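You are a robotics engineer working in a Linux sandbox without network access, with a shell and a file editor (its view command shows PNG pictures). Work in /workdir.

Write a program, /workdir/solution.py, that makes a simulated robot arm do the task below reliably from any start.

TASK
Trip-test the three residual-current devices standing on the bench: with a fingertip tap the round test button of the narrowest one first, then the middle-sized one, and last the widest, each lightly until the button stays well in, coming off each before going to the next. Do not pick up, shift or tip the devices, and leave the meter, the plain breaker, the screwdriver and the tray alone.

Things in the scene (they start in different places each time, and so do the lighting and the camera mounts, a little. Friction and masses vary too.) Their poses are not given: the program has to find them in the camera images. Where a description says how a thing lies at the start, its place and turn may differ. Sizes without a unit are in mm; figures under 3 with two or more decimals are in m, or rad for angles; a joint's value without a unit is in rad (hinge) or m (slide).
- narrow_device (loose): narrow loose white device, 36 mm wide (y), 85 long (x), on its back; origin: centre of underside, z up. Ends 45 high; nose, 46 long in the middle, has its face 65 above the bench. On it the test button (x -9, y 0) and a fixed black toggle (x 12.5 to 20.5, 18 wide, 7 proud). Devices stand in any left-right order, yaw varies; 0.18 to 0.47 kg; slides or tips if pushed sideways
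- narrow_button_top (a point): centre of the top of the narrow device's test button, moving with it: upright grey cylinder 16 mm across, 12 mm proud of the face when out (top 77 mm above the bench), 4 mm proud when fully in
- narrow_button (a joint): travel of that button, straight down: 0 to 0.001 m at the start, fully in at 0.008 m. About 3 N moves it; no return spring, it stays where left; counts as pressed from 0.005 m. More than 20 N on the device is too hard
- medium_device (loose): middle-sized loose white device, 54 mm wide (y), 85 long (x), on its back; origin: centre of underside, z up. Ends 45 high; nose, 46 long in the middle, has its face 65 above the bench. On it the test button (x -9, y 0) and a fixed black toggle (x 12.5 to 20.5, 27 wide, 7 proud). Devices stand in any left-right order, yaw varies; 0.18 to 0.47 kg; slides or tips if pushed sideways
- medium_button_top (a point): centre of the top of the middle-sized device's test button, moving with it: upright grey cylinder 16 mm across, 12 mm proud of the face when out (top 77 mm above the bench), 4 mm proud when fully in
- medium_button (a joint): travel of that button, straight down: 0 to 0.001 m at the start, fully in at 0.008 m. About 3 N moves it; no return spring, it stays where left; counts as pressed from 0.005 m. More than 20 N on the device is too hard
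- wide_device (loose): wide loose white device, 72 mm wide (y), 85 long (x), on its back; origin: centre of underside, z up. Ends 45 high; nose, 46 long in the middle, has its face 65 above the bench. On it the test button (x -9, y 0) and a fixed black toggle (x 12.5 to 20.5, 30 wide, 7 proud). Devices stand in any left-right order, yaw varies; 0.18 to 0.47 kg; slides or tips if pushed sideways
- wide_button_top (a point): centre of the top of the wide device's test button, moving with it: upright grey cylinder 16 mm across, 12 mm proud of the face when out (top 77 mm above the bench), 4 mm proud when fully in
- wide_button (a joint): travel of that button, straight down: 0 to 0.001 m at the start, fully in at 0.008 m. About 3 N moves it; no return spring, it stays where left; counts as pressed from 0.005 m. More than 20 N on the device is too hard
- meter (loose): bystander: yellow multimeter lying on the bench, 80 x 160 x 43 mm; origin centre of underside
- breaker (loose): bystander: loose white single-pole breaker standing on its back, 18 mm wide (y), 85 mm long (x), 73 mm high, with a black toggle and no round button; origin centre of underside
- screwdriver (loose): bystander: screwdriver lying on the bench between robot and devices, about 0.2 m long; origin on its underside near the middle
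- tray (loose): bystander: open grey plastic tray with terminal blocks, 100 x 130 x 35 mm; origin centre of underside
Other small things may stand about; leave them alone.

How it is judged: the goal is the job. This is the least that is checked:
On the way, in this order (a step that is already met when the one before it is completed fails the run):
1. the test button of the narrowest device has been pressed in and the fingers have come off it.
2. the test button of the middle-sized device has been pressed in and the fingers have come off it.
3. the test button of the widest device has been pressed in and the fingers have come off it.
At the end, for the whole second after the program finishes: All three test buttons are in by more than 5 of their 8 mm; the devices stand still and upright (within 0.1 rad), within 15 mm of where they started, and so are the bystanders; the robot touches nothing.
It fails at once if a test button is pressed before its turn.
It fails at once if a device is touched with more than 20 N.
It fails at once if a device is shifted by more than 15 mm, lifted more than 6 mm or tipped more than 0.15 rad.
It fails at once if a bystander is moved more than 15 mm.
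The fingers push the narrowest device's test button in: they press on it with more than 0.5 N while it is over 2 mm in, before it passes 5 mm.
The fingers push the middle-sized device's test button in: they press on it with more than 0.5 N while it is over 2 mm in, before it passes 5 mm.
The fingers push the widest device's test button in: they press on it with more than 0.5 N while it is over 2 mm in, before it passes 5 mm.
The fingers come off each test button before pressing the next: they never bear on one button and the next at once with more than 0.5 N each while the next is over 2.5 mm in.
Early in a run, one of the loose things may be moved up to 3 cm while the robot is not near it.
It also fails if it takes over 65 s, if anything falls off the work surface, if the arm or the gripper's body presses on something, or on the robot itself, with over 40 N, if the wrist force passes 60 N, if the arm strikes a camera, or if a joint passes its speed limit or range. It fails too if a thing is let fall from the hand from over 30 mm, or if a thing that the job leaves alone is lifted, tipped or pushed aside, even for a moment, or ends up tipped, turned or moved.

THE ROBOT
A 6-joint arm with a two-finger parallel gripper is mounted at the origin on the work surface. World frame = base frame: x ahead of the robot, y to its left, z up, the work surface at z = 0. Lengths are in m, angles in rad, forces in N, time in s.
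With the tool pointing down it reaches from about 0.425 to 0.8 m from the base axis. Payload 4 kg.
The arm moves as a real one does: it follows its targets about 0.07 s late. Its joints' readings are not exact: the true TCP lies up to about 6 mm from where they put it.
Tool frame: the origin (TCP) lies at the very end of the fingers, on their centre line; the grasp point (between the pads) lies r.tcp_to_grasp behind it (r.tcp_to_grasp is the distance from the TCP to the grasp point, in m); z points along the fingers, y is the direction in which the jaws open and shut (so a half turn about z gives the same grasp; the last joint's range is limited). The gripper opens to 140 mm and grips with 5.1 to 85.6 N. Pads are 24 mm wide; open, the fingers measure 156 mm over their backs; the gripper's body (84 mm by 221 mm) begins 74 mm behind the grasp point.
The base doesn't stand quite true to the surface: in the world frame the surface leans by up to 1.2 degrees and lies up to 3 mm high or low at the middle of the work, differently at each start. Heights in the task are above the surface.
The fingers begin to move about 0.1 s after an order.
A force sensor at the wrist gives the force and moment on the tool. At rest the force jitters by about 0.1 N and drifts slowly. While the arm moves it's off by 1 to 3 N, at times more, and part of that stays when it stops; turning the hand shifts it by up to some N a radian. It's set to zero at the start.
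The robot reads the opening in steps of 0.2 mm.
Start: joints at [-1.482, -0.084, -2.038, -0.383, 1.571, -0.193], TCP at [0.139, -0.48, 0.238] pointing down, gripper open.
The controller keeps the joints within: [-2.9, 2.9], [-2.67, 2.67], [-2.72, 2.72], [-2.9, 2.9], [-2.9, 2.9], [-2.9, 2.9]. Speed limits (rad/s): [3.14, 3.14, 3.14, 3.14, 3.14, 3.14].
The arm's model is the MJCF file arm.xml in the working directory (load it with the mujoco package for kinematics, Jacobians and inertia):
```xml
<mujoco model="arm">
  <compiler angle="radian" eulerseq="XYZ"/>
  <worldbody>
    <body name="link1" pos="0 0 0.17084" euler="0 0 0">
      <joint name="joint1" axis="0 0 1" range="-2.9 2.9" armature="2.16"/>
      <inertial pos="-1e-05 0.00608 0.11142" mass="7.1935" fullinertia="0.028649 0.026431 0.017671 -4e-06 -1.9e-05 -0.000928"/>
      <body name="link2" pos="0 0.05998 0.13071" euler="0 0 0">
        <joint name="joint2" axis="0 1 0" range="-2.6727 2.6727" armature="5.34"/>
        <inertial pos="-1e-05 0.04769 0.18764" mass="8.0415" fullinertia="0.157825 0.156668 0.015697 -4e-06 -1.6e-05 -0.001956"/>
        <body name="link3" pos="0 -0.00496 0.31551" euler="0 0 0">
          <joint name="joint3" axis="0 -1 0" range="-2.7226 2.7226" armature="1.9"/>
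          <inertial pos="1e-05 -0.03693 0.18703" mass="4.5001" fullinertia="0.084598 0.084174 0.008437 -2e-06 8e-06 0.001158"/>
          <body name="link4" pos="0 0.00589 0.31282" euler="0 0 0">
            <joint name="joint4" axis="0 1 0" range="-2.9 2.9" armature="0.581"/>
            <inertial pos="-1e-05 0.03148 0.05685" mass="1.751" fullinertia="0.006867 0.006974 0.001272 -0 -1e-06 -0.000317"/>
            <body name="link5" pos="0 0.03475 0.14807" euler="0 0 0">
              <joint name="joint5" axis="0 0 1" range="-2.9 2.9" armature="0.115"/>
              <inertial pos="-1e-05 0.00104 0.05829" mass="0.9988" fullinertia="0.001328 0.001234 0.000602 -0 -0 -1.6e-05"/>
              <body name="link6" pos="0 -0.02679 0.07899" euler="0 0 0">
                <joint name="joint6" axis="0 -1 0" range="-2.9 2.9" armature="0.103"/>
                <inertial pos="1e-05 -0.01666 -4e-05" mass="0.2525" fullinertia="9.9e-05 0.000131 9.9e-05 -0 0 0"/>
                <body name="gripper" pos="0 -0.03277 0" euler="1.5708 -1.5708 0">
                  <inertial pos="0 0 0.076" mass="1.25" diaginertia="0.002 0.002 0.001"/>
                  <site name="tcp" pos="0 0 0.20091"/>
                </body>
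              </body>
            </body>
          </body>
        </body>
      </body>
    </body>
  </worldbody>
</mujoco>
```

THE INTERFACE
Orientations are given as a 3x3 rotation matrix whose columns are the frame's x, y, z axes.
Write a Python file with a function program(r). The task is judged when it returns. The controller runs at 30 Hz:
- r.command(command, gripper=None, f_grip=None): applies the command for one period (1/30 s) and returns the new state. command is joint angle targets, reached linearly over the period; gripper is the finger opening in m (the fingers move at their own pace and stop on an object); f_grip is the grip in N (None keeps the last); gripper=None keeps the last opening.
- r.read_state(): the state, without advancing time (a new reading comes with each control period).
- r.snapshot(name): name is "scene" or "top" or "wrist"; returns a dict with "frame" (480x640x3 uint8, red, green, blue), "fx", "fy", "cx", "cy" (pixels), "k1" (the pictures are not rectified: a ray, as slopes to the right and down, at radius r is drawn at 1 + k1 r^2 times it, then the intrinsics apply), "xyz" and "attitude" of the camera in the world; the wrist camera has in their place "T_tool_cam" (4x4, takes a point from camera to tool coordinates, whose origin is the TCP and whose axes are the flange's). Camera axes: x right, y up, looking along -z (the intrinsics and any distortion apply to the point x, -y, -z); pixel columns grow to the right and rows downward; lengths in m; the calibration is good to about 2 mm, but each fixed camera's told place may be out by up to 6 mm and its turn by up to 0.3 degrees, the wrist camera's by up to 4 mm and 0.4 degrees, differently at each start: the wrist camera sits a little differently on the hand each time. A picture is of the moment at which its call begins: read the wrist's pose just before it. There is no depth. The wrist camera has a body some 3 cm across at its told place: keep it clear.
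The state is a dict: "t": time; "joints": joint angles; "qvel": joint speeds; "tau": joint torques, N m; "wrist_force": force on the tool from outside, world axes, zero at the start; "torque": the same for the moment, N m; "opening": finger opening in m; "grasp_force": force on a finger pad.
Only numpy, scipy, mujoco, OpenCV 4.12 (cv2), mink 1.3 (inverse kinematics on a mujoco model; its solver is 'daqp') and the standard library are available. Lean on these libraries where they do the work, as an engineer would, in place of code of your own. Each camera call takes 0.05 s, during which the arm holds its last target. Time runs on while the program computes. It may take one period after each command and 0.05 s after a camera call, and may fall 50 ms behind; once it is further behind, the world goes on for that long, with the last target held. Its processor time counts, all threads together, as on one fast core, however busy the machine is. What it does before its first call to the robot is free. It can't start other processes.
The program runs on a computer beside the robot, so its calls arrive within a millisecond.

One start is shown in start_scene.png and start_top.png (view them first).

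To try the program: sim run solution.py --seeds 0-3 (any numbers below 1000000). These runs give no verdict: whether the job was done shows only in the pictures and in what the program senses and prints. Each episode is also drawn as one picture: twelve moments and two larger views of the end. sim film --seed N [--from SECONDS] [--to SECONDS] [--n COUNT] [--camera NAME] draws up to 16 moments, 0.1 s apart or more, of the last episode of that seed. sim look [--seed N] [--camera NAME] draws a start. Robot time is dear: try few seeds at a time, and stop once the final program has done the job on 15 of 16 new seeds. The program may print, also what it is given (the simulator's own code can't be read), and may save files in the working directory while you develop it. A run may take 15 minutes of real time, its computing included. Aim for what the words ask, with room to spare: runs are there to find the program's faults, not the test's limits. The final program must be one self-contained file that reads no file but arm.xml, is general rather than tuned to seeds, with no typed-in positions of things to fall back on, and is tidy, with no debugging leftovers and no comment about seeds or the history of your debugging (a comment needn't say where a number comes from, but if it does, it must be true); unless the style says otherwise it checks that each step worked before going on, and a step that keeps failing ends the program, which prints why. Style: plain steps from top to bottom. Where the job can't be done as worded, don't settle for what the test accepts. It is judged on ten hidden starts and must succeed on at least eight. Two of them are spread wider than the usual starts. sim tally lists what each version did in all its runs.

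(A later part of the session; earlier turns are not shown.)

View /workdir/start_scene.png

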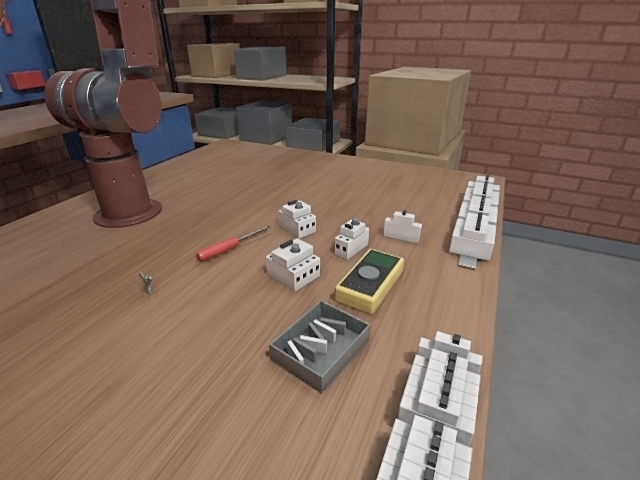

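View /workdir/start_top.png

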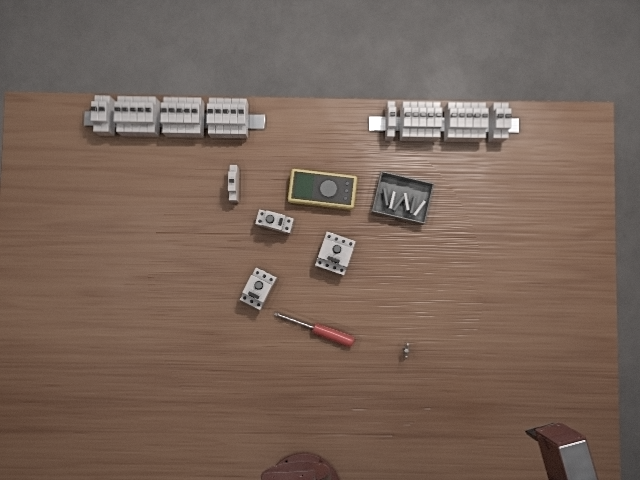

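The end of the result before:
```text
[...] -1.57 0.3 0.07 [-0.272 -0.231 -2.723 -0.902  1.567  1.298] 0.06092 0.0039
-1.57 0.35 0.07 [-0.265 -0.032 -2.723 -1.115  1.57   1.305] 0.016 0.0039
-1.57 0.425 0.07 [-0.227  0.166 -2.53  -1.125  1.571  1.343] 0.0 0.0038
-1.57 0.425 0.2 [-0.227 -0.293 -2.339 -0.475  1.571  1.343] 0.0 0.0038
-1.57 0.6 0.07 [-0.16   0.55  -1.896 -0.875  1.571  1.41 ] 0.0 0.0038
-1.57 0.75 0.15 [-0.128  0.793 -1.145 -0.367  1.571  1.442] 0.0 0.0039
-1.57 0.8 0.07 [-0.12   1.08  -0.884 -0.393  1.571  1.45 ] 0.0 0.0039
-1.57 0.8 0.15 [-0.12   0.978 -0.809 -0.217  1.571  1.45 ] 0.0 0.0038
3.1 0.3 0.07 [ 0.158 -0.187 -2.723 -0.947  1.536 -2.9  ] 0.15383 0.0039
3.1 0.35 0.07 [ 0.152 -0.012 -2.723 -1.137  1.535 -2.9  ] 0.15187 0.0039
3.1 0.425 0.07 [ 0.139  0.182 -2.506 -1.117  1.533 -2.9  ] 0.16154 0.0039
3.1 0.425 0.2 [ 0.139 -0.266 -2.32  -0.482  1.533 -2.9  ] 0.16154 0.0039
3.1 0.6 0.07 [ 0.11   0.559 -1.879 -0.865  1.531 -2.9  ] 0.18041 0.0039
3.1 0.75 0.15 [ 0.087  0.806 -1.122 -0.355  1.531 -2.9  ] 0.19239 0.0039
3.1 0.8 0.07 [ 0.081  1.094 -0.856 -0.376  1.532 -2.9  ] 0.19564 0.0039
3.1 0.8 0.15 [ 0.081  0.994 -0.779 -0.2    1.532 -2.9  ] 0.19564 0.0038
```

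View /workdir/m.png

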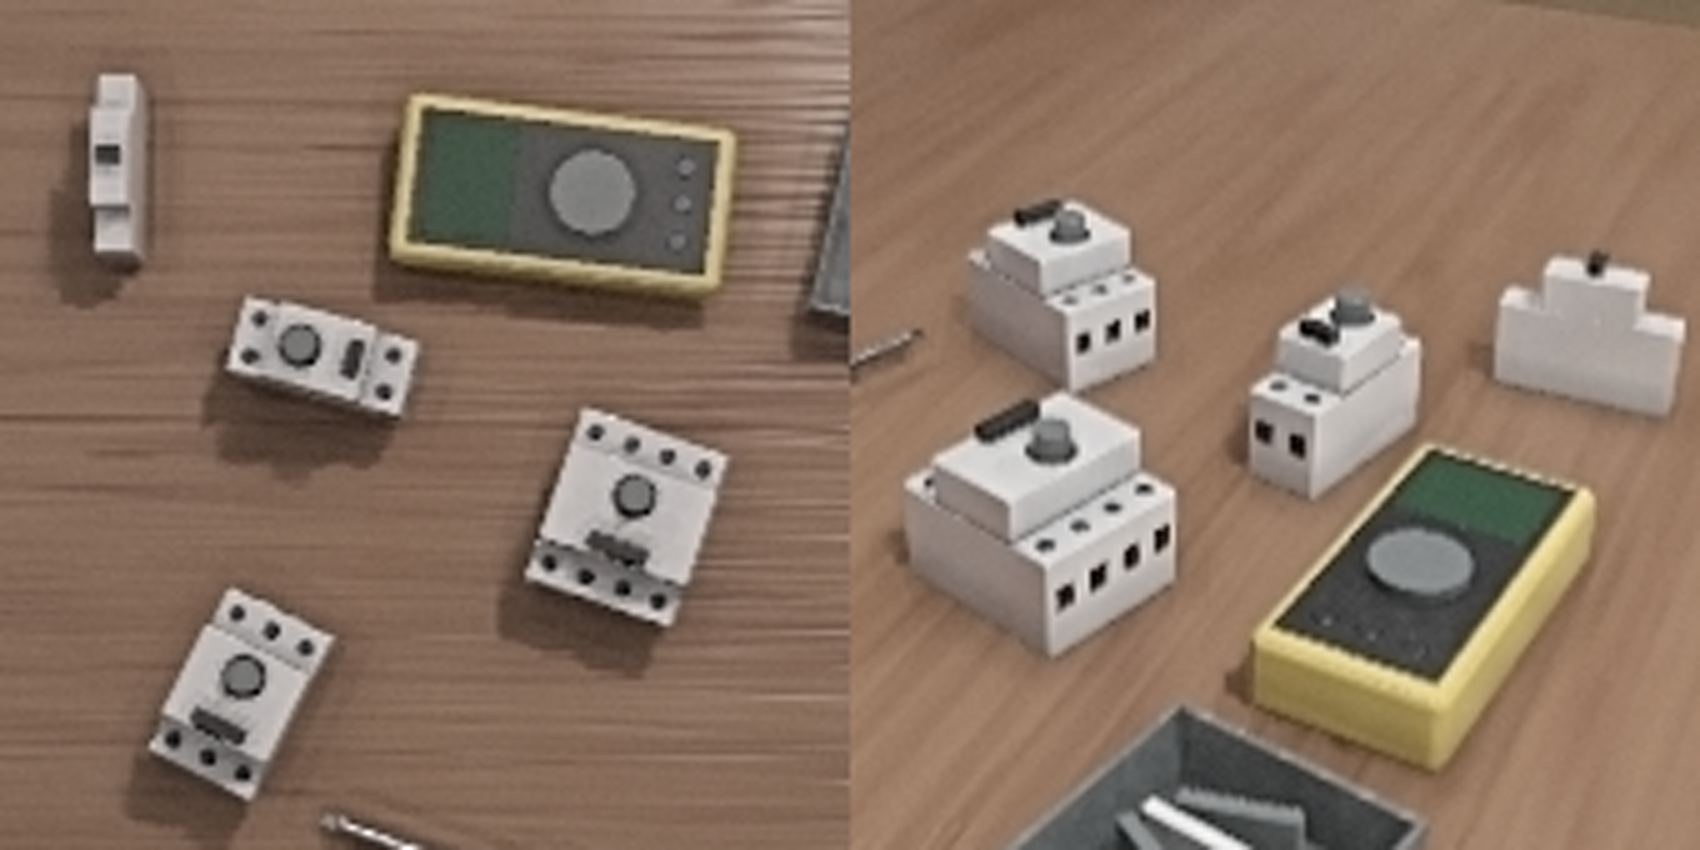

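```bash
cd /workdir; mkdir -p data; cat > base.py <<'E'
import numpy as np, cv2, mujoco, mink, pickle, time
DT=1/30
DEV=[('narrow',.036,.018),('medium',.054,.027),('wide',.072,.030)]
def project(cam,P):
    p=(P-cam['xyz'])@cam['attitude']
    s=np.stack([p[...,0],-p[...,1]],-1)/-p[...,2:]
    s=s*(1+cam['k1']*(s**2).sum(-1,keepdims=True))
    return s*[cam['fx'],cam['fy']]+[cam['cx'],cam['cy']]
def template(w,tw,yaw,res):
    n=int(.066/res); ss=3
    g=(np.arange((2*n+1)*ss)-(ss-1)/2)/ss*res-n*res
    X,Y=np.meshgrid(g,g,indexing='ij')
    x=np.cos(yaw)*X+np.sin(yaw)*Y; y=-np.sin(yaw)*X+np.cos(yaw)*Y
    T=np.full(x.shape,.35,np.float32)
    T[(abs(x)<.0425)&(abs(y)<w/2)]=1
    T[(abs(abs(x)-.033)**2+((y+w/2)%.018-.009)**2<.0035**2)&(abs(y)<w/2)]=.15
    T[(abs(x-.0165)<.004)&(abs(y)<tw/2)]=.15
    T[np.hypot(x+.009,y)<.0098]=.2
    T[np.hypot(x+.009,y)<.008]=.55
    M=((abs(x)<.0425+.006)&(abs(y)<w/2+.006)).astype(np.float32)
    f=lambda a:cv2.resize(a,(2*n+1,2*n+1),interpolation=cv2.INTER_AREA)
    return f(T),(f(M)>.5).astype(np.float32),n
def coarse(cam,res=.002):
    xs=np.arange(.2,.9,res); ys=np.arange(-.6,.6,res)
    X,Y=np.meshgrid(xs,ys,indexing='ij')
    uv=project(cam,np.stack([X,Y,X*0+.06],-1)).astype(np.float32)
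    I=cv2.remap(cam['frame'].min(2).astype(np.float32),uv,None,cv2.INTER_LINEAR,borderMode=cv2.BORDER_REPLICATE)
    I=cv2.GaussianBlur(I,(0,0),1)
    out=[]
    for name,w,tw in DEV:
        best=(-1,)
        for yaw in np.arange(0,2*np.pi,np.pi/18):
            T,M,n=template(w,tw,yaw,res); T=cv2.GaussianBlur(T,(0,0),1)
            S=np.nan_to_num(cv2.matchTemplate(I,T,cv2.TM_CCOEFF_NORMED,mask=M),posinf=0)
            i,j=np.unravel_index(S.argmax(),S.shape)
            if S[i,j]>best[0]: best=(S[i,j],xs[i+n],ys[j+n],yaw)
        out.append(best)
    return out
class Arm:
    def __init__(s,r):
        s.r=r; s.m=mujoco.MjModel.from_xml_path('arm.xml'); s.c=mink.Configuration(s.m); s.t=mink.FrameTask('tcp','site',1,1)
        s.q=r.read_state()['joints'].copy()
    def fk(s,q):
        s.c.update(q); return s.c.get_transform_frame_to_world('tcp','site').as_matrix()
    def ik(s,p,yaw,n=20):
        R=np.array([[np.cos(yaw),np.sin(yaw),0],[np.sin(yaw),-np.cos(yaw),0],[0,0,-1]])
        s.t.set_target(mink.SE3.from_rotation_and_translation(mink.SO3.from_matrix(R),np.array(p)))
        b=np.arctan2(p[1],p[0]); s.c.update(np.array([b-.2,.3,-2,-.8,1.57,(b-.2-yaw+np.pi)%(2*np.pi)-np.pi]))
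        for i in range(n): s.c.integrate_inplace(mink.solve_ik(s.c,[s.t],1,'daqp',1e-4),1)
        return s.c.q
    def go(s,p,yaw,T,g=None):
        q=s.ik(p,yaw)
        for u in np.linspace(0,1,int(T*30))[1:]:
            s.r.command(s.q+(q-s.q)*u**3*(10-15*u+6*u*u),gripper=g)
        s.q=q
    def wait(s,T,g=None):
        for i in range(int(T*30)): st=s.r.command(s.q,gripper=g)
        return st
    def snap(s):
        st=s.r.read_state(); T=s.fk(st['joints']); c=s.r.snapshot('wrist'); C=T@c['T_tool_cam']
        c.update(xyz=C[:3,3],attitude=C[:3,:3],tool=T,state=st,cmd=s.fk(s.q)); return c
E
cat base.py > probe1.py; cat >> probe1.py <<'E'
def program(r):
    a=Arm(r); top=r.snapshot('top'); t0=time.process_time(); D=coarse(top); print(np.round(D,3),time.process_time()-t0, r.read_state()['t'])
    L=[top]
    for s,x,y,yaw in D:
        b=np.array([x-.009*np.cos(yaw),y-.009*np.sin(yaw)])
        br=np.arctan2(y,x)-.2
        ty=br+(yaw+np.pi/2-br+np.pi/2)%np.pi-np.pi/2
        ex=np.array([np.cos(ty),np.sin(ty)])
        a.go([*b,.18],ty,2.5,0); a.wait(.5); L.append(a.snap())
        a.go([*(b-.03*ex),.12],ty,1); a.wait(.5); L.append(a.snap())
        a.go([*b,.105],ty,1); a.wait(.5); L.append(a.snap())
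        a.go([*b,.18],ty,.8)
    for c in L[1:]: print((c['tool'][:3,3]-c['cmd'][:3,3]).round(4),c['state']['wrist_force'].round(2),c['state']['opening'])
    pickle.dump((D,L),open('/workdir/data/p1_%d.pkl'%(top['fx']*1000),'wb'))
E
python3 - <<'E'
from base import *
cam={'fx': 596.35,'fy':596.35,'cx':317.6,'cy':244.5,'k1':.024,'xyz':np.array([0.4969,-0.032,1.435]),'attitude':np.array([[0.01111718,0.9981447,-0.05986283],[-0.99986865,0.01039036,-0.01243896],[-0.01179388,0.05999325,0.99812911]])}
for f in ['start_top.png']+[f'pics/look_{i}.png' for i in range(1,7)]:
    cam['frame']=cv2.imread(f)[...,::-1]; t=time.process_time(); D=coarse(cam)
    print(f,[(round(float(d[0]),2),project(cam,np.array([d[1],d[2],.06])).round().tolist(),round(d[3],1)) for d in D],time.process_time()-t)
E
```

```text
start_top.png [(0.83, [273.0, 220.0], np.float64(4.5)), (0.78, [257.0, 288.0], np.float64(2.6)), (0.84, [335.0, 253.0], np.float64(2.8))] 2.5649417999999997
pics/look_1.png [(0.74, [298.0, 228.0], np.float64(5.2)), (0.78, [231.0, 238.0], np.float64(0.0)), (0.79, [414.0, 252.0], np.float64(5.1))] 2.4072135390000002
pics/look_2.png [(0.72, [404.0, 239.0], np.float64(1.9)), (0.82, [295.0, 246.0], np.float64(5.1)), (0.86, [208.0, 328.0], np.float64(5.9))] 2.406525179000001
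pics/look_3.png [(0.8, [297.0, 229.0], np.float64(1.2)), (0.76, [238.0, 266.0], np.float64(3.8)), (0.73, [410.0, 252.0], np.float64(4.9))] 2.4296886099999995
pics/look_4.png [(0.87, [368.0, 274.0], np.float64(3.1)), (0.84, [325.0, 262.0], np.float64(4.0)), (0.77, [193.0, 250.0], np.float64(4.4))] 2.3667761889999994
pics/look_5.png [(0.76, [225.0, 318.0], np.float64(1.7)), (0.78, [388.0, 238.0], np.float64(1.6)), (0.8, [310.0, 270.0], np.float64(4.4))] 2.4006770189999997
pics/look_6.png [(0.89, [257.0, 319.0], np.float64(1.6)), (0.83, [366.0, 242.0], np.float64(2.4)), (0.88, [263.0, 259.0], np.float64(4.0))] 2.4053788199999993
```

```bash
cd /workdir; sim run probe1.py --seeds 1-2; cat > v.py <<'E'
import pickle,glob,cv2,numpy as np
for k,f in enumerate(sorted(glob.glob('data/p1_*'))):
    D,L=pickle.load(open(f,'rb'))
    I=[c['frame'][...,::-1] for c in L[1:]]
    cv2.imwrite(f'm{k}.png',np.vstack([np.hstack(I[i:i+3]) for i in (0,3,6)]))
E
python3 v.py
```

View /workdir/m0.png

View /workdir/m1.png

```text
seed 1: ran (24.32 s, 2.52 s of it while the program computed)
  peaks (forces smoothed over 0.04 s; joint_speed as a share of its limit): {'wrist_N': 2.82, 'joint_speed': 0.33}
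  printed:
    [[ 0.76   0.618  0.024  5.236]
     [ 0.813  0.594  0.176  0.   ]
     [ 0.795  0.568 -0.24   5.061]] 2.4383254389999998 2.5667
    [-0.0001 -0.0004 -0.0004] [0.15 5.09 0.22] 0.00048000000000000007
    [0.0002 0.     0.0003] [ 0.66  5.14 -0.27] 0.00048000000000000007
    [-0.      0.     -0.0001] [-0.03  5.11 -0.01] 0.00048000000000000007
    [ 0. -0. -0.] [-2.86  5.08 -0.27] 0.00048000000000000007
    [ 0.0002 -0.      0.0002] [-2.56  5.84 -0.44] 0.00048000000000000007
    [0.0001 0.     0.    ] [-2.84  5.29 -0.19] 0.00048000000000000007
    [ 0.      0.0001 -0.    ] [ 0.63  4.24 -0.19] 0.00048000000000000007
    [ 0.0001 -0.0002  0.0003] [0.54 4.34 0.02] 0.00048000000000000007
    [ 0.      0.     -0.0001] [ 0.38  4.55 -0.09] 0.00048000000000000007
seed 2: ran (24.34 s, 2.54 s of it while the program computed)
  peaks (forces smoothed over 0.04 s; joint_speed as a share of its limit): {'wrist_N': 1.44, 'joint_speed': 0.26}
  printed:
    [[ 0.724  0.582 -0.182  5.061]
     [ 0.812  0.568  0.062  5.061]
     [ 0.875  0.38   0.26   5.934]] 2.454956099 2.5917
    [-0.0001 -0.0002 -0.0001] [-0.99  1.57  0.2 ] 0.00048000000000000007
    [ 0.0001 -0.      0.0002] [-0.45  1.46  0.03] 0.00048000000000000007
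    [-0.      0.     -0.0001] [-0.5   1.24 -0.2 ] 0.00048000000000000007
    [ 0. -0. -0.] [-0.18  1.31  0.12] 0.00048000000000000007
    [ 0.0002 -0.      0.0002] [-0.47  1.37 -0.16] 0.00048000000000000007
    [-0.0001  0.     -0.0001] [-0.59  1.55  0.21] 0.00048000000000000007
    [ 0. -0. -0.] [-1.51  1.44 -0.1 ] 0.00048000000000000007
    [0.0001 0.0001 0.0002] [-1.41  1.34 -0.24] 0.00048000000000000007
    [-0.     -0.     -0.0001] [-1.38  1.04  0.09] 0.00048000000000000007
seed 1 drawn, picture: /workdir/pics/film_3_1.png
seed 2 drawn, picture: /workdir/pics/film_3_2.png
2 run
```

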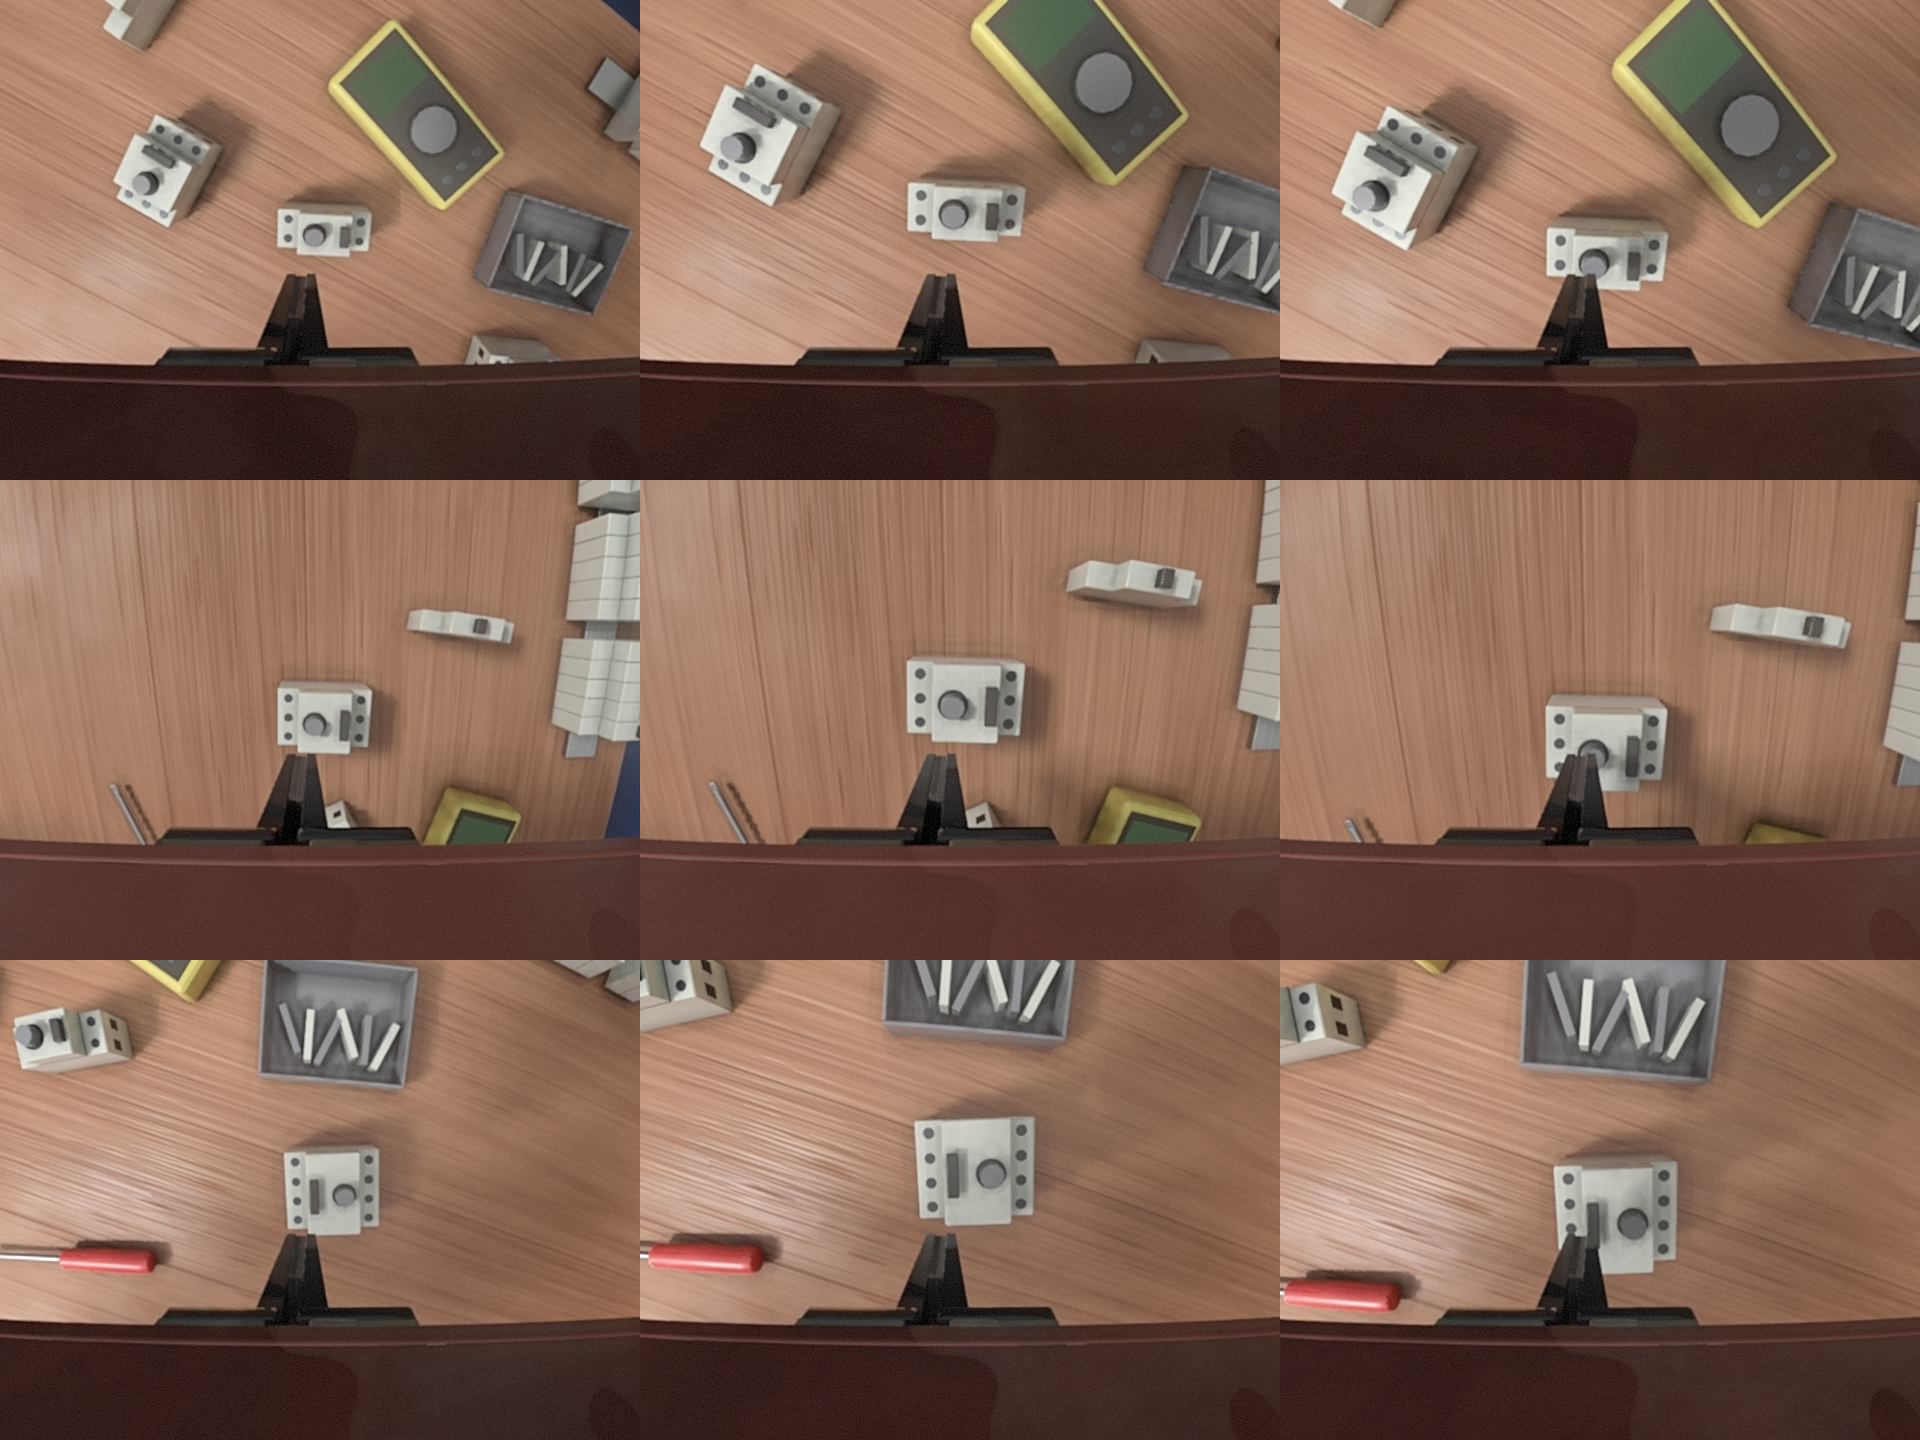

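```text
The path /workdir/m1.png does not exist. Please provide a valid path.
```

```bash
cd /workdir; cat > v.py <<'E'
import pickle,glob,cv2,numpy as np
from base import *
D,L=pickle.load(open(glob.glob('data/p1_*')[0],'rb'))
out=[]
print(L[1]['T_tool_cam'],L[1]['cx'],L[1]['cy'],L[1]['fx'],L[0]['cx'])
for i in (2,5,8):
    c=L[i]; I=cv2.resize(c['frame'][150:370,250:400,::-1],None,fx=4,fy=4,interpolation=cv2.INTER_CUBIC)
    I=(255*(I/255)**.7).astype(np.uint8)
    P=np.array([[x,y,z,1] for x in(-.012,.012) for y in (-.008,0,.008) for z in (0,-.023)])@c['tool'].T
    for u,v in project(c,P[:,:3]): cv2.circle(I,(int((u-250+.5)*4),int((v-150+.5)*4)),2,(0,255,0),-1)
    out.append(I)
cv2.imwrite('m.png',np.hstack(out))
E
python3 v.py
```

View /workdir/m.png

View /workdir/pics/film_3_2.png

```text
[[-9.25154921e-05  9.66969497e-01  2.54892101e-01  7.56710867e-02]
 [ 9.99999040e-01 -2.62863971e-04  1.36017100e-03  6.33786151e-03]
 [ 1.38224582e-03  2.54891983e-01 -9.66968545e-01 -1.80000808e-01]
 [ 0.00000000e+00  0.00000000e+00  0.00000000e+00  1.00000000e+00]] 316.5738191171492 240.19196730362145 351.2617367572076 317.6494201511301
```

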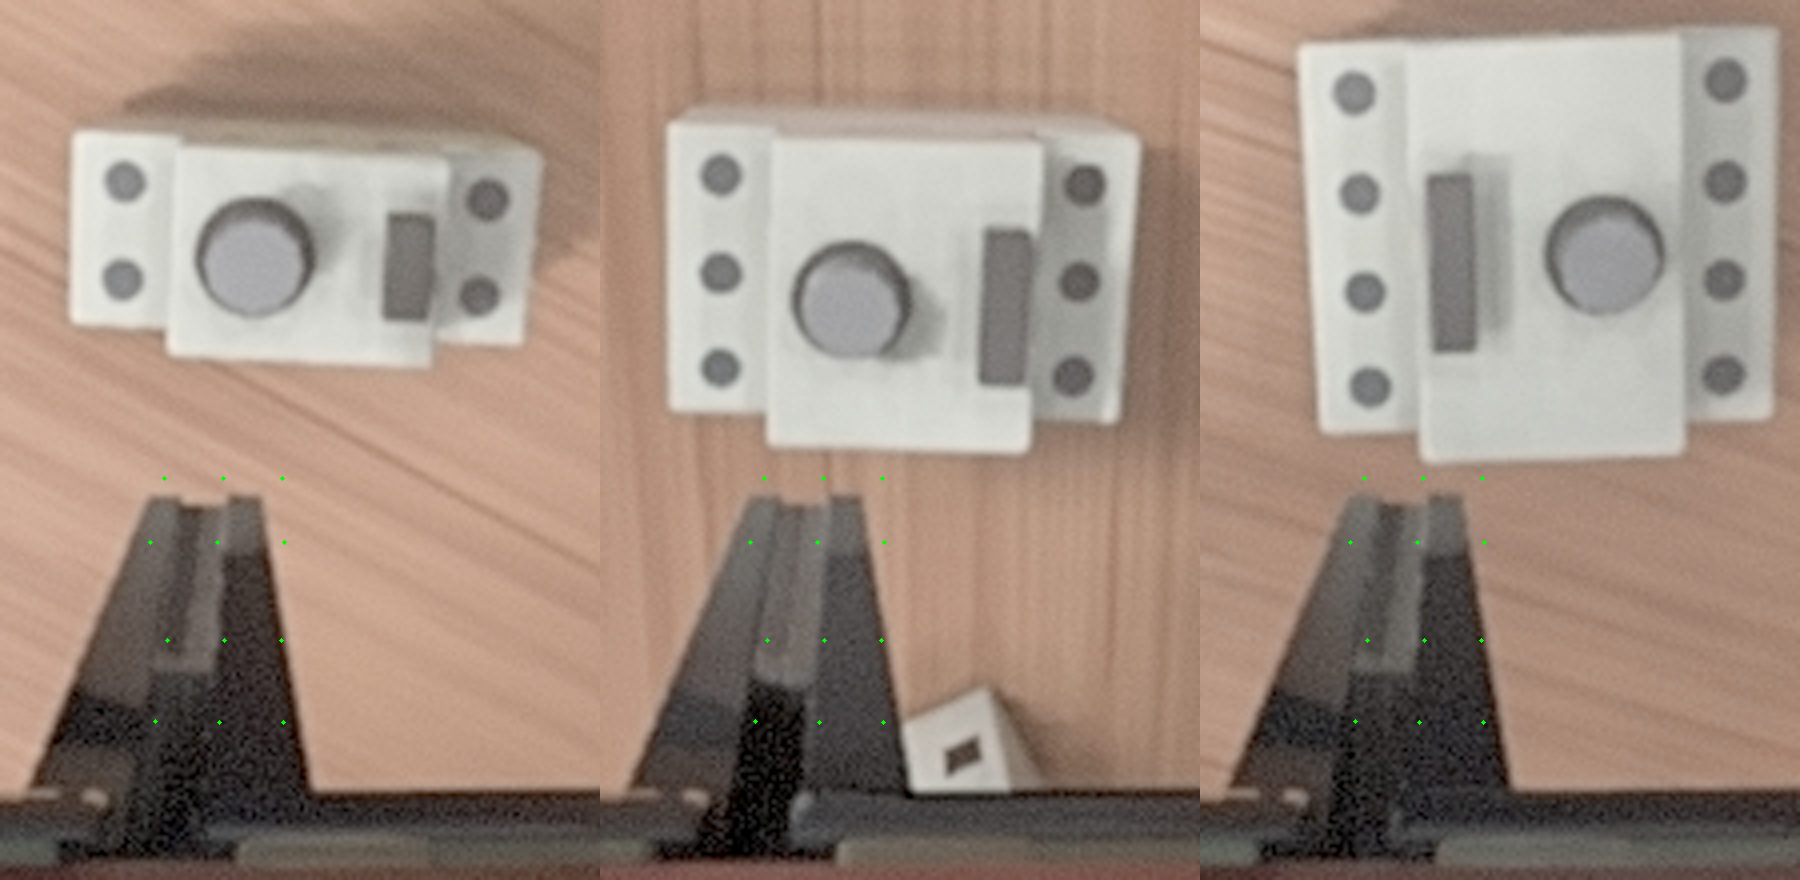

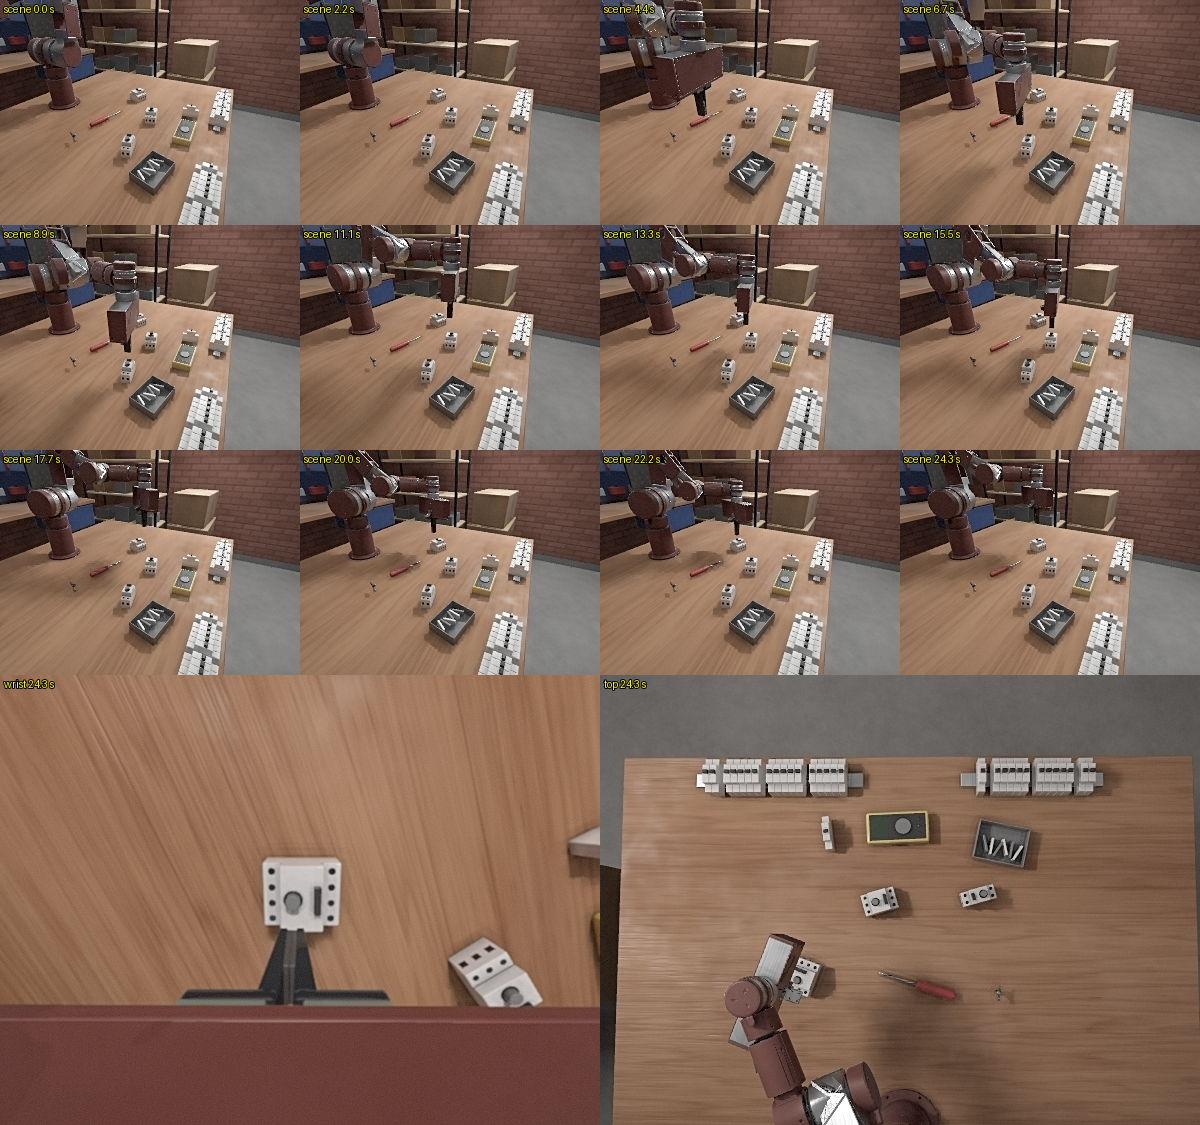

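```bash
cd /workdir; cat > solution.py <<'E'
"""Trip-test three residual-current devices, narrowest first.

The top camera finds the devices. Over each one the wrist camera places the button, the
shut fingertips push it down until the wrist feels its stop, and the wrist camera checks
that it stayed in. Lengths are in m, angles in rad, forces in N.
"""
from collections import namedtuple
from functools import lru_cache

import cv2
import mink
import mujoco
import numpy as np
from scipy.optimize import minimize

# The devices, in the order they are tested, and their shape in their own frame.
Kind = namedtuple("Kind", "name width toggle_width")
KINDS = (Kind("narrow", 0.036, 0.018), Kind("medium", 0.054, 0.027), Kind("wide", 0.072, 0.030))
HALF_LENGTH, END_Z = 0.0425, 0.045
HALF_NOSE, FACE_Z = 0.023, 0.065
TOGGLE_X, TOGGLE_HALF, TOGGLE_Z = 0.0165, 0.004, 0.072
BUTTON_X, BUTTON_RADIUS, BUTTON_Z, BUTTON_STROKE = -0.009, 0.008, 0.077, 0.008
COLLAR_RADIUS = 0.0098
SCREW_X, SCREW_RADIUS, SCREW_PITCH = 0.033, 0.0035, 0.018

# Vision.
CELL = 0.002                # cell size of the plan view that is searched
TEMPLATE_CELLS = 33         # half size of a template
BENCH = ((0.2, 0.9), (-0.6, 0.6))
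NEARBY = 0.065              # how far from its expected place the wrist camera seeks a device
MIN_SCORE = 0.45

# Motion.
PERIOD = 1 / 30
HOVER_Z = 0.135
OPEN = 0.14
STANDOFF = 0.012            # the slow push starts this far above the button
OVERREACH = 0.009           # and gives up this far below where its stop should be
PUSH_SPEED = 0.005
STOP_FORCE = 7.0
WELL_IN = 0.006
TRIES = 3

Device = namedtuple("Device", "kind pose score")    # pose: x, y, z, yaw


class StepFailed(Exception):
    pass


def turn(yaw):
    c, s = np.cos(yaw), np.sin(yaw)
    return np.array([[c, -s, 0], [s, c, 0], [0, 0, 1]])


def to_world(pose, points):
    return np.asarray(points) @ turn(pose[3]).T + pose[:3]


def button_top(device):
    """Centre of the button's top when it is out."""
    return to_world(device.pose, [BUTTON_X, 0, BUTTON_Z])


# ---------------------------------------------------------------- vision

class View:
    """A picture that can be read at points given in the world frame."""

    def __init__(self, shot, position, attitude):
        self.shot, self.position, self.attitude = shot, position, attitude
        # The darkest channel sets white plastic off from wood and from dark parts alike.
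        whiteness = shot["frame"].min(axis=2).astype(np.float32)
        self.image = cv2.GaussianBlur(whiteness, (0, 0), 0.7)

    def pixels(self, points):
        shot = self.shot
        local = (points - self.position) @ self.attitude
        ray = local[..., :2] * [1, -1] / -local[..., 2:]
        ray *= 1 + shot["k1"] * np.sum(ray**2, axis=-1, keepdims=True)
        return ray * [shot["fx"], shot["fy"]] + [shot["cx"], shot["cy"]]

    def sample(self, points):
        """Whiteness at an (m, n, 3) array of points."""
        return cv2.remap(self.image, self.pixels(points).astype(np.float32), None,
                         cv2.INTER_LINEAR, borderMode=cv2.BORDER_REPLICATE)

    def contrast(self, pose, edges, gap):
        """Per edge point, from -1 to 1: how much lighter it is ahead of its normal than behind."""
        points, normals = edges[:, :3], edges[:, 3:]
        light, dark = self.sample(to_world(pose, [points + gap * normals, points - gap * normals]))
        return np.tanh(5.0 * (light - dark).astype(float) / (light + dark + 1))


def screw_places(kind):
    across = np.arange((SCREW_PITCH - kind.width) / 2, kind.width / 2, SCREW_PITCH)
    return [(x, y) for x in (-SCREW_X, SCREW_X) for y in across]


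def make_template(kind, yaw):
    """Plan view of a device with a rim of bench, and the mask of the part to compare."""
    fine, size = 3, 2 * TEMPLATE_CELLS + 1
    axis = (np.arange(size * fine) - (size * fine - 1) / 2) * CELL / fine
    grid = np.stack(np.meshgrid(axis, axis, indexing="ij"), axis=-1)
    x, y = np.moveaxis(grid @ turn(yaw)[:2, :2], -1, 0)
    outside = np.maximum(abs(x) - HALF_LENGTH, abs(y) - kind.width / 2)
    picture = np.where(outside < 0, 1.0, 0.35)
    for sx, sy in screw_places(kind):
        picture[np.hypot(x - sx, y - sy) < SCREW_RADIUS] = 0.15
    picture[(abs(x - TOGGLE_X) < TOGGLE_HALF) & (abs(y) < kind.toggle_width / 2)] = 0.15
    picture[np.hypot(x - BUTTON_X, y) < COLLAR_RADIUS] = 0.2
    picture[np.hypot(x - BUTTON_X, y) < BUTTON_RADIUS] = 0.55
    picture, mask = (cv2.resize(a.astype(np.float32), (size, size), interpolation=cv2.INTER_AREA)
                     for a in (picture, outside < 0.006))
    return cv2.GaussianBlur(picture, (0, 0), 1), mask.round()


YAWS = np.linspace(0, 2 * np.pi, 36, endpoint=False)
TEMPLATES = {kind: [make_template(kind, yaw) for yaw in YAWS] for kind in KINDS}


def circle_edges(x, y, z, radius, count):
    """Rows of point and outward normal."""
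    angle = np.linspace(0, 2 * np.pi, count, endpoint=False)
    normals = np.column_stack([np.cos(angle), np.sin(angle), np.zeros(count)])
    return np.hstack([[x, y, z] + radius * normals, normals])


def line_edges(start, end, normal):
    """Rows of point and normal, about every 2 mm along a line, short of its corners."""
    count = round(np.linalg.norm(np.subtract(end, start)) / 0.002)
    points = np.linspace(start, end, count + 1)[1:-1]
    return np.hstack([points, np.tile(normal, (len(points), 1))])


@lru_cache
def device_edges(kind):
    """The edges of a device seen from above, with normals that point to the white side."""
    edges = [circle_edges(x, y, END_Z, SCREW_RADIUS, 10) for x, y in screw_places(kind)]
    edges.append(circle_edges(BUTTON_X, 0, FACE_Z, COLLAR_RADIUS, 40))
    w, t = kind.width / 2, kind.toggle_width / 2
    for s in (-1, 1):
        toggle_side = TOGGLE_X + s * TOGGLE_HALF
        edges += [
            line_edges([s * HALF_LENGTH, -w, END_Z], [s * HALF_LENGTH, w, END_Z], [-s, 0, 0]),
            line_edges([-HALF_LENGTH, s * w, END_Z], [-HALF_NOSE, s * w, END_Z], [0, -s, 0]),
            line_edges([-HALF_NOSE, s * w, FACE_Z], [HALF_NOSE, s * w, FACE_Z], [0, -s, 0]),
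            line_edges([HALF_NOSE, s * w, END_Z], [HALF_LENGTH, s * w, END_Z], [0, -s, 0]),
            line_edges([toggle_side, -t, TOGGLE_Z], [toggle_side, t, TOGGLE_Z], [s, 0, 0]),
            line_edges([TOGGLE_X - TOGGLE_HALF, s * t, TOGGLE_Z],
                       [TOGGLE_X + TOGGLE_HALF, s * t, TOGGLE_Z], [0, s, 0]),
        ]
    return np.vstack(edges)


def fit(view, kind, pose, gaps, free):
    """Adjust the free parts of a pose until the device's edges lie on the picture's."""
    edges = device_edges(kind)
    for gap in gaps:
        steps = np.diag([gap, gap, 3 * gap, gap / HALF_LENGTH])[free]
        best = minimize(lambda d: -view.contrast(pose + d @ steps, edges, gap).mean(),
                        np.zeros(len(free)), method="Nelder-Mead",
                        options={"initial_simplex": np.eye(len(free) + 1, len(free), -1),
                                 "xatol": 0.05, "fatol": 1e-3})
        pose = pose + best.x @ steps
    return Device(kind, pose, -best.fun)


def candidates(view, area, count):
    """Rough poses of the most device-like places in an area, by template matching."""
    rim = TEMPLATE_CELLS * CELL
    xs, ys = (np.arange(low - rim, high + rim, CELL) for low, high in area)
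    grid = np.stack(np.meshgrid(xs, ys, [FACE_Z - 0.005], indexing="ij"), axis=-1)[:, :, 0]
    plan = cv2.GaussianBlur(view.sample(grid), (0, 0), 1)
    match = np.array([[cv2.matchTemplate(plan, picture, cv2.TM_CCOEFF_NORMED, mask=mask)
                       for picture, mask in TEMPLATES[kind]] for kind in KINDS])
    match = np.nan_to_num(match, posinf=0, neginf=0)
    peaks = match.max(axis=(0, 1))
    for _ in range(count):
        i, j = np.unravel_index(peaks.argmax(), peaks.shape)
        cv2.circle(peaks, (int(j), int(i)), round(0.04 / CELL), -1, cv2.FILLED)
        near = round(0.012 / CELL)
        i0, j0 = max(i - near, 0), max(j - near, 0)
        poses = {}
        for kind, block in zip(KINDS, match[:, :, i0:i + near + 1, j0:j + near + 1]):
            k, di, dj = np.unravel_index(block.argmax(), block.shape)
            poses[kind] = np.array([xs[i0 + di] + rim, ys[j0 + dj] + rim, 0, YAWS[k]])
        yield poses


def find_devices(view, area, count, gaps, free):
    """The best device of each kind seen in an area. Each place counts as the kind it fits best."""
    found = {}
    for poses in candidates(view, area, count):
        fits = [fit(view, kind, pose + [0, 0, 0, flip], gaps, free)
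                for kind, pose in poses.items() for flip in (0, np.pi)]
        device = max(fits, key=lambda d: d.score)
        if device.score > (found[device.kind].score if device.kind in found else MIN_SCORE):
            found[device.kind] = device
    return found
E
cat > t1.py <<'E'
import pickle,glob,time
from solution import *
np.set_printoptions(precision=4,suppress=True)
D,L=pickle.load(open(glob.glob('data/p1_*')[0],'rb'))
cam=dict(L[0])
for f in ['start_top.png']+[f'pics/look_{i}.png' for i in range(1,7)]:
    cam['frame']=cv2.imread(f)[...,::-1]; v=View(cam,cam['xyz'],cam['attitude']); t=time.process_time(); print(f)
    for poses in candidates(v,((.27,.8),(-.55,.55)),6):
        F=[fit(v,k,p+[0,0,0,fl],(.004,.0025),[0,1,3]) for k,p in poses.items() for fl in (0,np.pi)]
        print('  ',max(F,key=lambda d:d.score).pose,np.round([d.score for d in F],2))
    print(time.process_time()-t)
for c in L[1:]:
    v=View(c,c['xyz'],c['attitude']); p=c['tool'][:2,3];t=time.process_time()
    for poses in candidates(v,[(a-.065,a+.065) for a in p],1):
        F=[fit(v,k,p+[0,0,0,fl],(.004,.002,.001),[0,1,2,3]) for k,p in poses.items() for fl in (0,np.pi)]
        print('  ',max(F,key=lambda d:d.score).pose,np.round([d.score for d in F],2),time.process_time()-t)
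import solution as S
from scipy.optimize import minimize
for i,k in ((2,0),(5,1),(8,2),(1,0),(4,1)):
    c=L[i]; v=View(c,c['xyz'],c['attitude']); p=c['tool'][:2,3]
    d=find_devices(v,[(a-.065,a+.065) for a in p],1,(.004,.002,.001),[0,1,2,3])[KINDS[k]]
    def f(x):
        S.SCREW_X,S.SCREW_RADIUS,S.COLLAR_RADIUS=np.array([.033,.0035,.0098])+x[4:]*.001
        return -v.contrast(d.pose+x[:4]*[.001,.001,.001,.02],device_edges.__wrapped__(KINDS[k]),.0006).mean()
    o=minimize(f,np.zeros(7),method='Nelder-Mead',options={'initial_simplex':np.eye(8,7,-1)*.5}); print(o.x,o.fun)
E
python3 t1.py
```

```text
start_top.png
   [0.6358 0.0792 0.     4.4661] [0.91 0.75 0.46 0.4  0.23 0.22]
   [ 0.5637 -0.0622  0.      2.819 ] [0.38 0.24 0.61 0.54 0.91 0.68]
   [0.4802 0.1139 0.     2.6957] [0.53 0.45 0.92 0.7  0.52 0.48]
   [ 0.5694 -0.2583  0.      7.865 ] [0.17 0.18 0.09 0.08 0.17 0.1 ]
   [0.7238 0.4874 0.     1.5735] [0.06 0.06 0.02 0.04 0.04 0.04]
   [0.4288 0.5525 0.     4.7854] [0.04 0.04 0.04 0.04 0.01 0.01]
2.451885639
pics/look_1.png
   [ 0.5943  0.1757  0.     -0.048 ] [0.54 0.46 0.89 0.67 0.52 0.48]
   [ 0.5694 -0.2445  0.      8.2258] [0.39 0.3  0.52 0.59 0.67 0.86]
   [0.6181 0.0237 0.     5.1691] [0.85 0.69 0.4  0.23 0.28 0.14]
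   [ 0.645  -0.0785  0.      4.6938] [0.08 0.08 0.06 0.06 0.06 0.04]
   [0.7209 0.3799 0.     3.1557] [0.05 0.05 0.04 0.04 0.05 0.05]
   [0.2956 0.3239 0.     0.0092] [0.07 0.07 0.05 0.05 0.09 0.07]
2.43847126
pics/look_2.png
   [0.389  0.2234 0.     5.9354] [0.4  0.3  0.68 0.56 0.93 0.71]
   [0.5782 0.0296 0.     5.0058] [0.55 0.48 0.93 0.72 0.55 0.5 ]
   [ 0.5975 -0.2206  0.      8.1398] [0.74 0.88 0.36 0.44 0.2  0.24]
   [ 0.5932 -0.1094  0.      7.8711] [0.05 0.05 0.02 0.02 0.04 0.04]
   [ 0.5971 -0.3451  0.      7.8482] [0.07 0.08 0.06 0.06 0.04 0.05]
   [ 0.4606 -0.3181  0.      1.7006] [0.05 0.04 0.06 0.05 0.04 0.04]
2.3731605789999994
pics/look_3.png
   [0.6153 0.0263 0.     1.279 ] [0.91 0.78 0.42 0.36 0.2  0.15]
   [0.5316 0.1577 0.     3.7958] [0.53 0.46 0.88 0.67 0.5  0.47]
   [ 0.5682 -0.2376  0.      7.954 ] [0.37 0.3  0.56 0.65 0.69 0.89]
   [ 0.7354 -0.3683  0.      1.6291] [0.06 0.06 0.08 0.08 0.1  0.09]
   [ 0.7958 -0.3353  0.      7.9537] [0.1  0.1  0.08 0.08 0.09 0.09]
   [ 0.6717 -0.3767  0.      1.5675] [0.07 0.07 0.03 0.03 0.05 0.06]
2.4055507889999994
pics/look_4.png
   [ 0.5167 -0.1384  0.      3.1932] [0.9  0.76 0.42 0.37 0.17 0.16]
   [ 0.5423 -0.0393  0.      3.9332] [0.56 0.49 0.92 0.73 0.4  0.5 ]
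   [0.5668 0.2636 0.     4.4291] [0.46 0.52 0.55 0.64 0.92 0.69]
   [0.2746 0.1837 0.     7.969 ] [0.06 0.06 0.04 0.04 0.03 0.03]
   [0.6597 0.398  0.     4.7722] [0.03 0.02 0.02 0.02 0.04 0.04]
   [0.355  0.2942 0.     7.9019] [0.04 0.04 0.03 0.03 0.03 0.03]
2.535725779
pics/look_5.png
   [ 0.5231 -0.0064  0.      4.4295] [0.36 0.24 0.64 0.59 0.92 0.71]
   [ 0.6002 -0.1846  0.      7.8204] [0.46 0.52 0.7  0.91 0.45 0.52]
   [0.4119 0.1847 0.     1.7055] [0.89 0.77 0.41 0.27 0.18 0.11]
   [0.7458 0.4913 0.     4.6599] [0.09 0.09 0.04 0.04 0.08 0.08]
   [0.6736 0.1449 0.     7.9089] [0.08 0.08 0.08 0.08 0.08 0.07]
   [ 0.3085 -0.1835  0.      4.7527] [0.05 0.05 0.04 0.03 0.04 0.03]
2.5652053400000003
pics/look_6.png
   [0.4102 0.1124 0.     1.5713] [0.88 0.73 0.46 0.39 0.21 0.15]
   [0.5468 0.1018 0.     3.9934] [0.52 0.48 0.63 0.57 0.88 0.72]
   [ 0.5895 -0.1316  0.      2.5174] [0.54 0.46 0.9  0.71 0.41 0.28]
   [ 0.7296 -0.3623  0.      4.6389] [0.07 0.07 0.04 0.04 0.01 0.01]
   [0.7305 0.5169 0.     7.8218] [0.07 0.08 0.05 0.03 0.02 0.03]
   [0.6588 0.3776 0.     4.718 ] [0.03 0.04 0.04 0.04 0.06 0.06]
2.622252779
   [0.6228 0.0224 0.0045 5.1927] [0.74 0.57 0.31 0.3  0.17 0.1 ] 0.43348299999999895
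   [0.622  0.022  0.0029 5.1934] [0.79 0.59 0.36 0.3  0.15 0.11] 0.4306290799999992
   [0.6224 0.0221 0.0027 5.1948] [0.74 0.56 0.32 0.18 0.16 0.14] 0.41853251000000213
   [ 0.5975  0.1722  0.0051 -0.0255] [0.43 0.36 0.74 0.57 0.48 0.42] 0.4275507900000015
   [ 0.5971  0.1714  0.0036 -0.0234] [0.45 0.38 0.78 0.61 0.45 0.41] 0.4268980090000021
   [0.5973 0.1717 0.0024 6.2607] [0.47 0.38 0.69 0.5  0.43 0.35] 0.43304462000000044
   [ 0.5752 -0.2491  0.0049  1.9543] [0.23 0.23 0.51 0.45 0.76 0.59] 0.4340508700000001
   [ 0.5746 -0.2492  0.0041  1.9542] [0.25 0.24 0.56 0.5  0.82 0.63] 0.4113511599999988
   [ 0.5748 -0.2493  0.0038  1.9571] [0.24 0.27 0.17 0.16 0.71 0.53] 0.42271696999999975
[ 0.0207  0.1414  0.011  -0.075  -0.2771  0.103   0.4517] -0.6657090820322535
[-0.0473 -0.0037 -0.1288  0.0487 -0.1962  0.0623  0.5458] -0.6688344847401013
[-0.0231  0.025  -0.0648  0.0211 -0.205   0.134   0.3835] -0.6922874251096333
[ 0.0335  0.0905  0.3533 -0.0826 -0.4279 -0.124   0.2354] -0.584396097147008
[-0.0103  0.0181  0.048   0.217  -0.4092 -0.1631  0.3812] -0.5921888739046837
```

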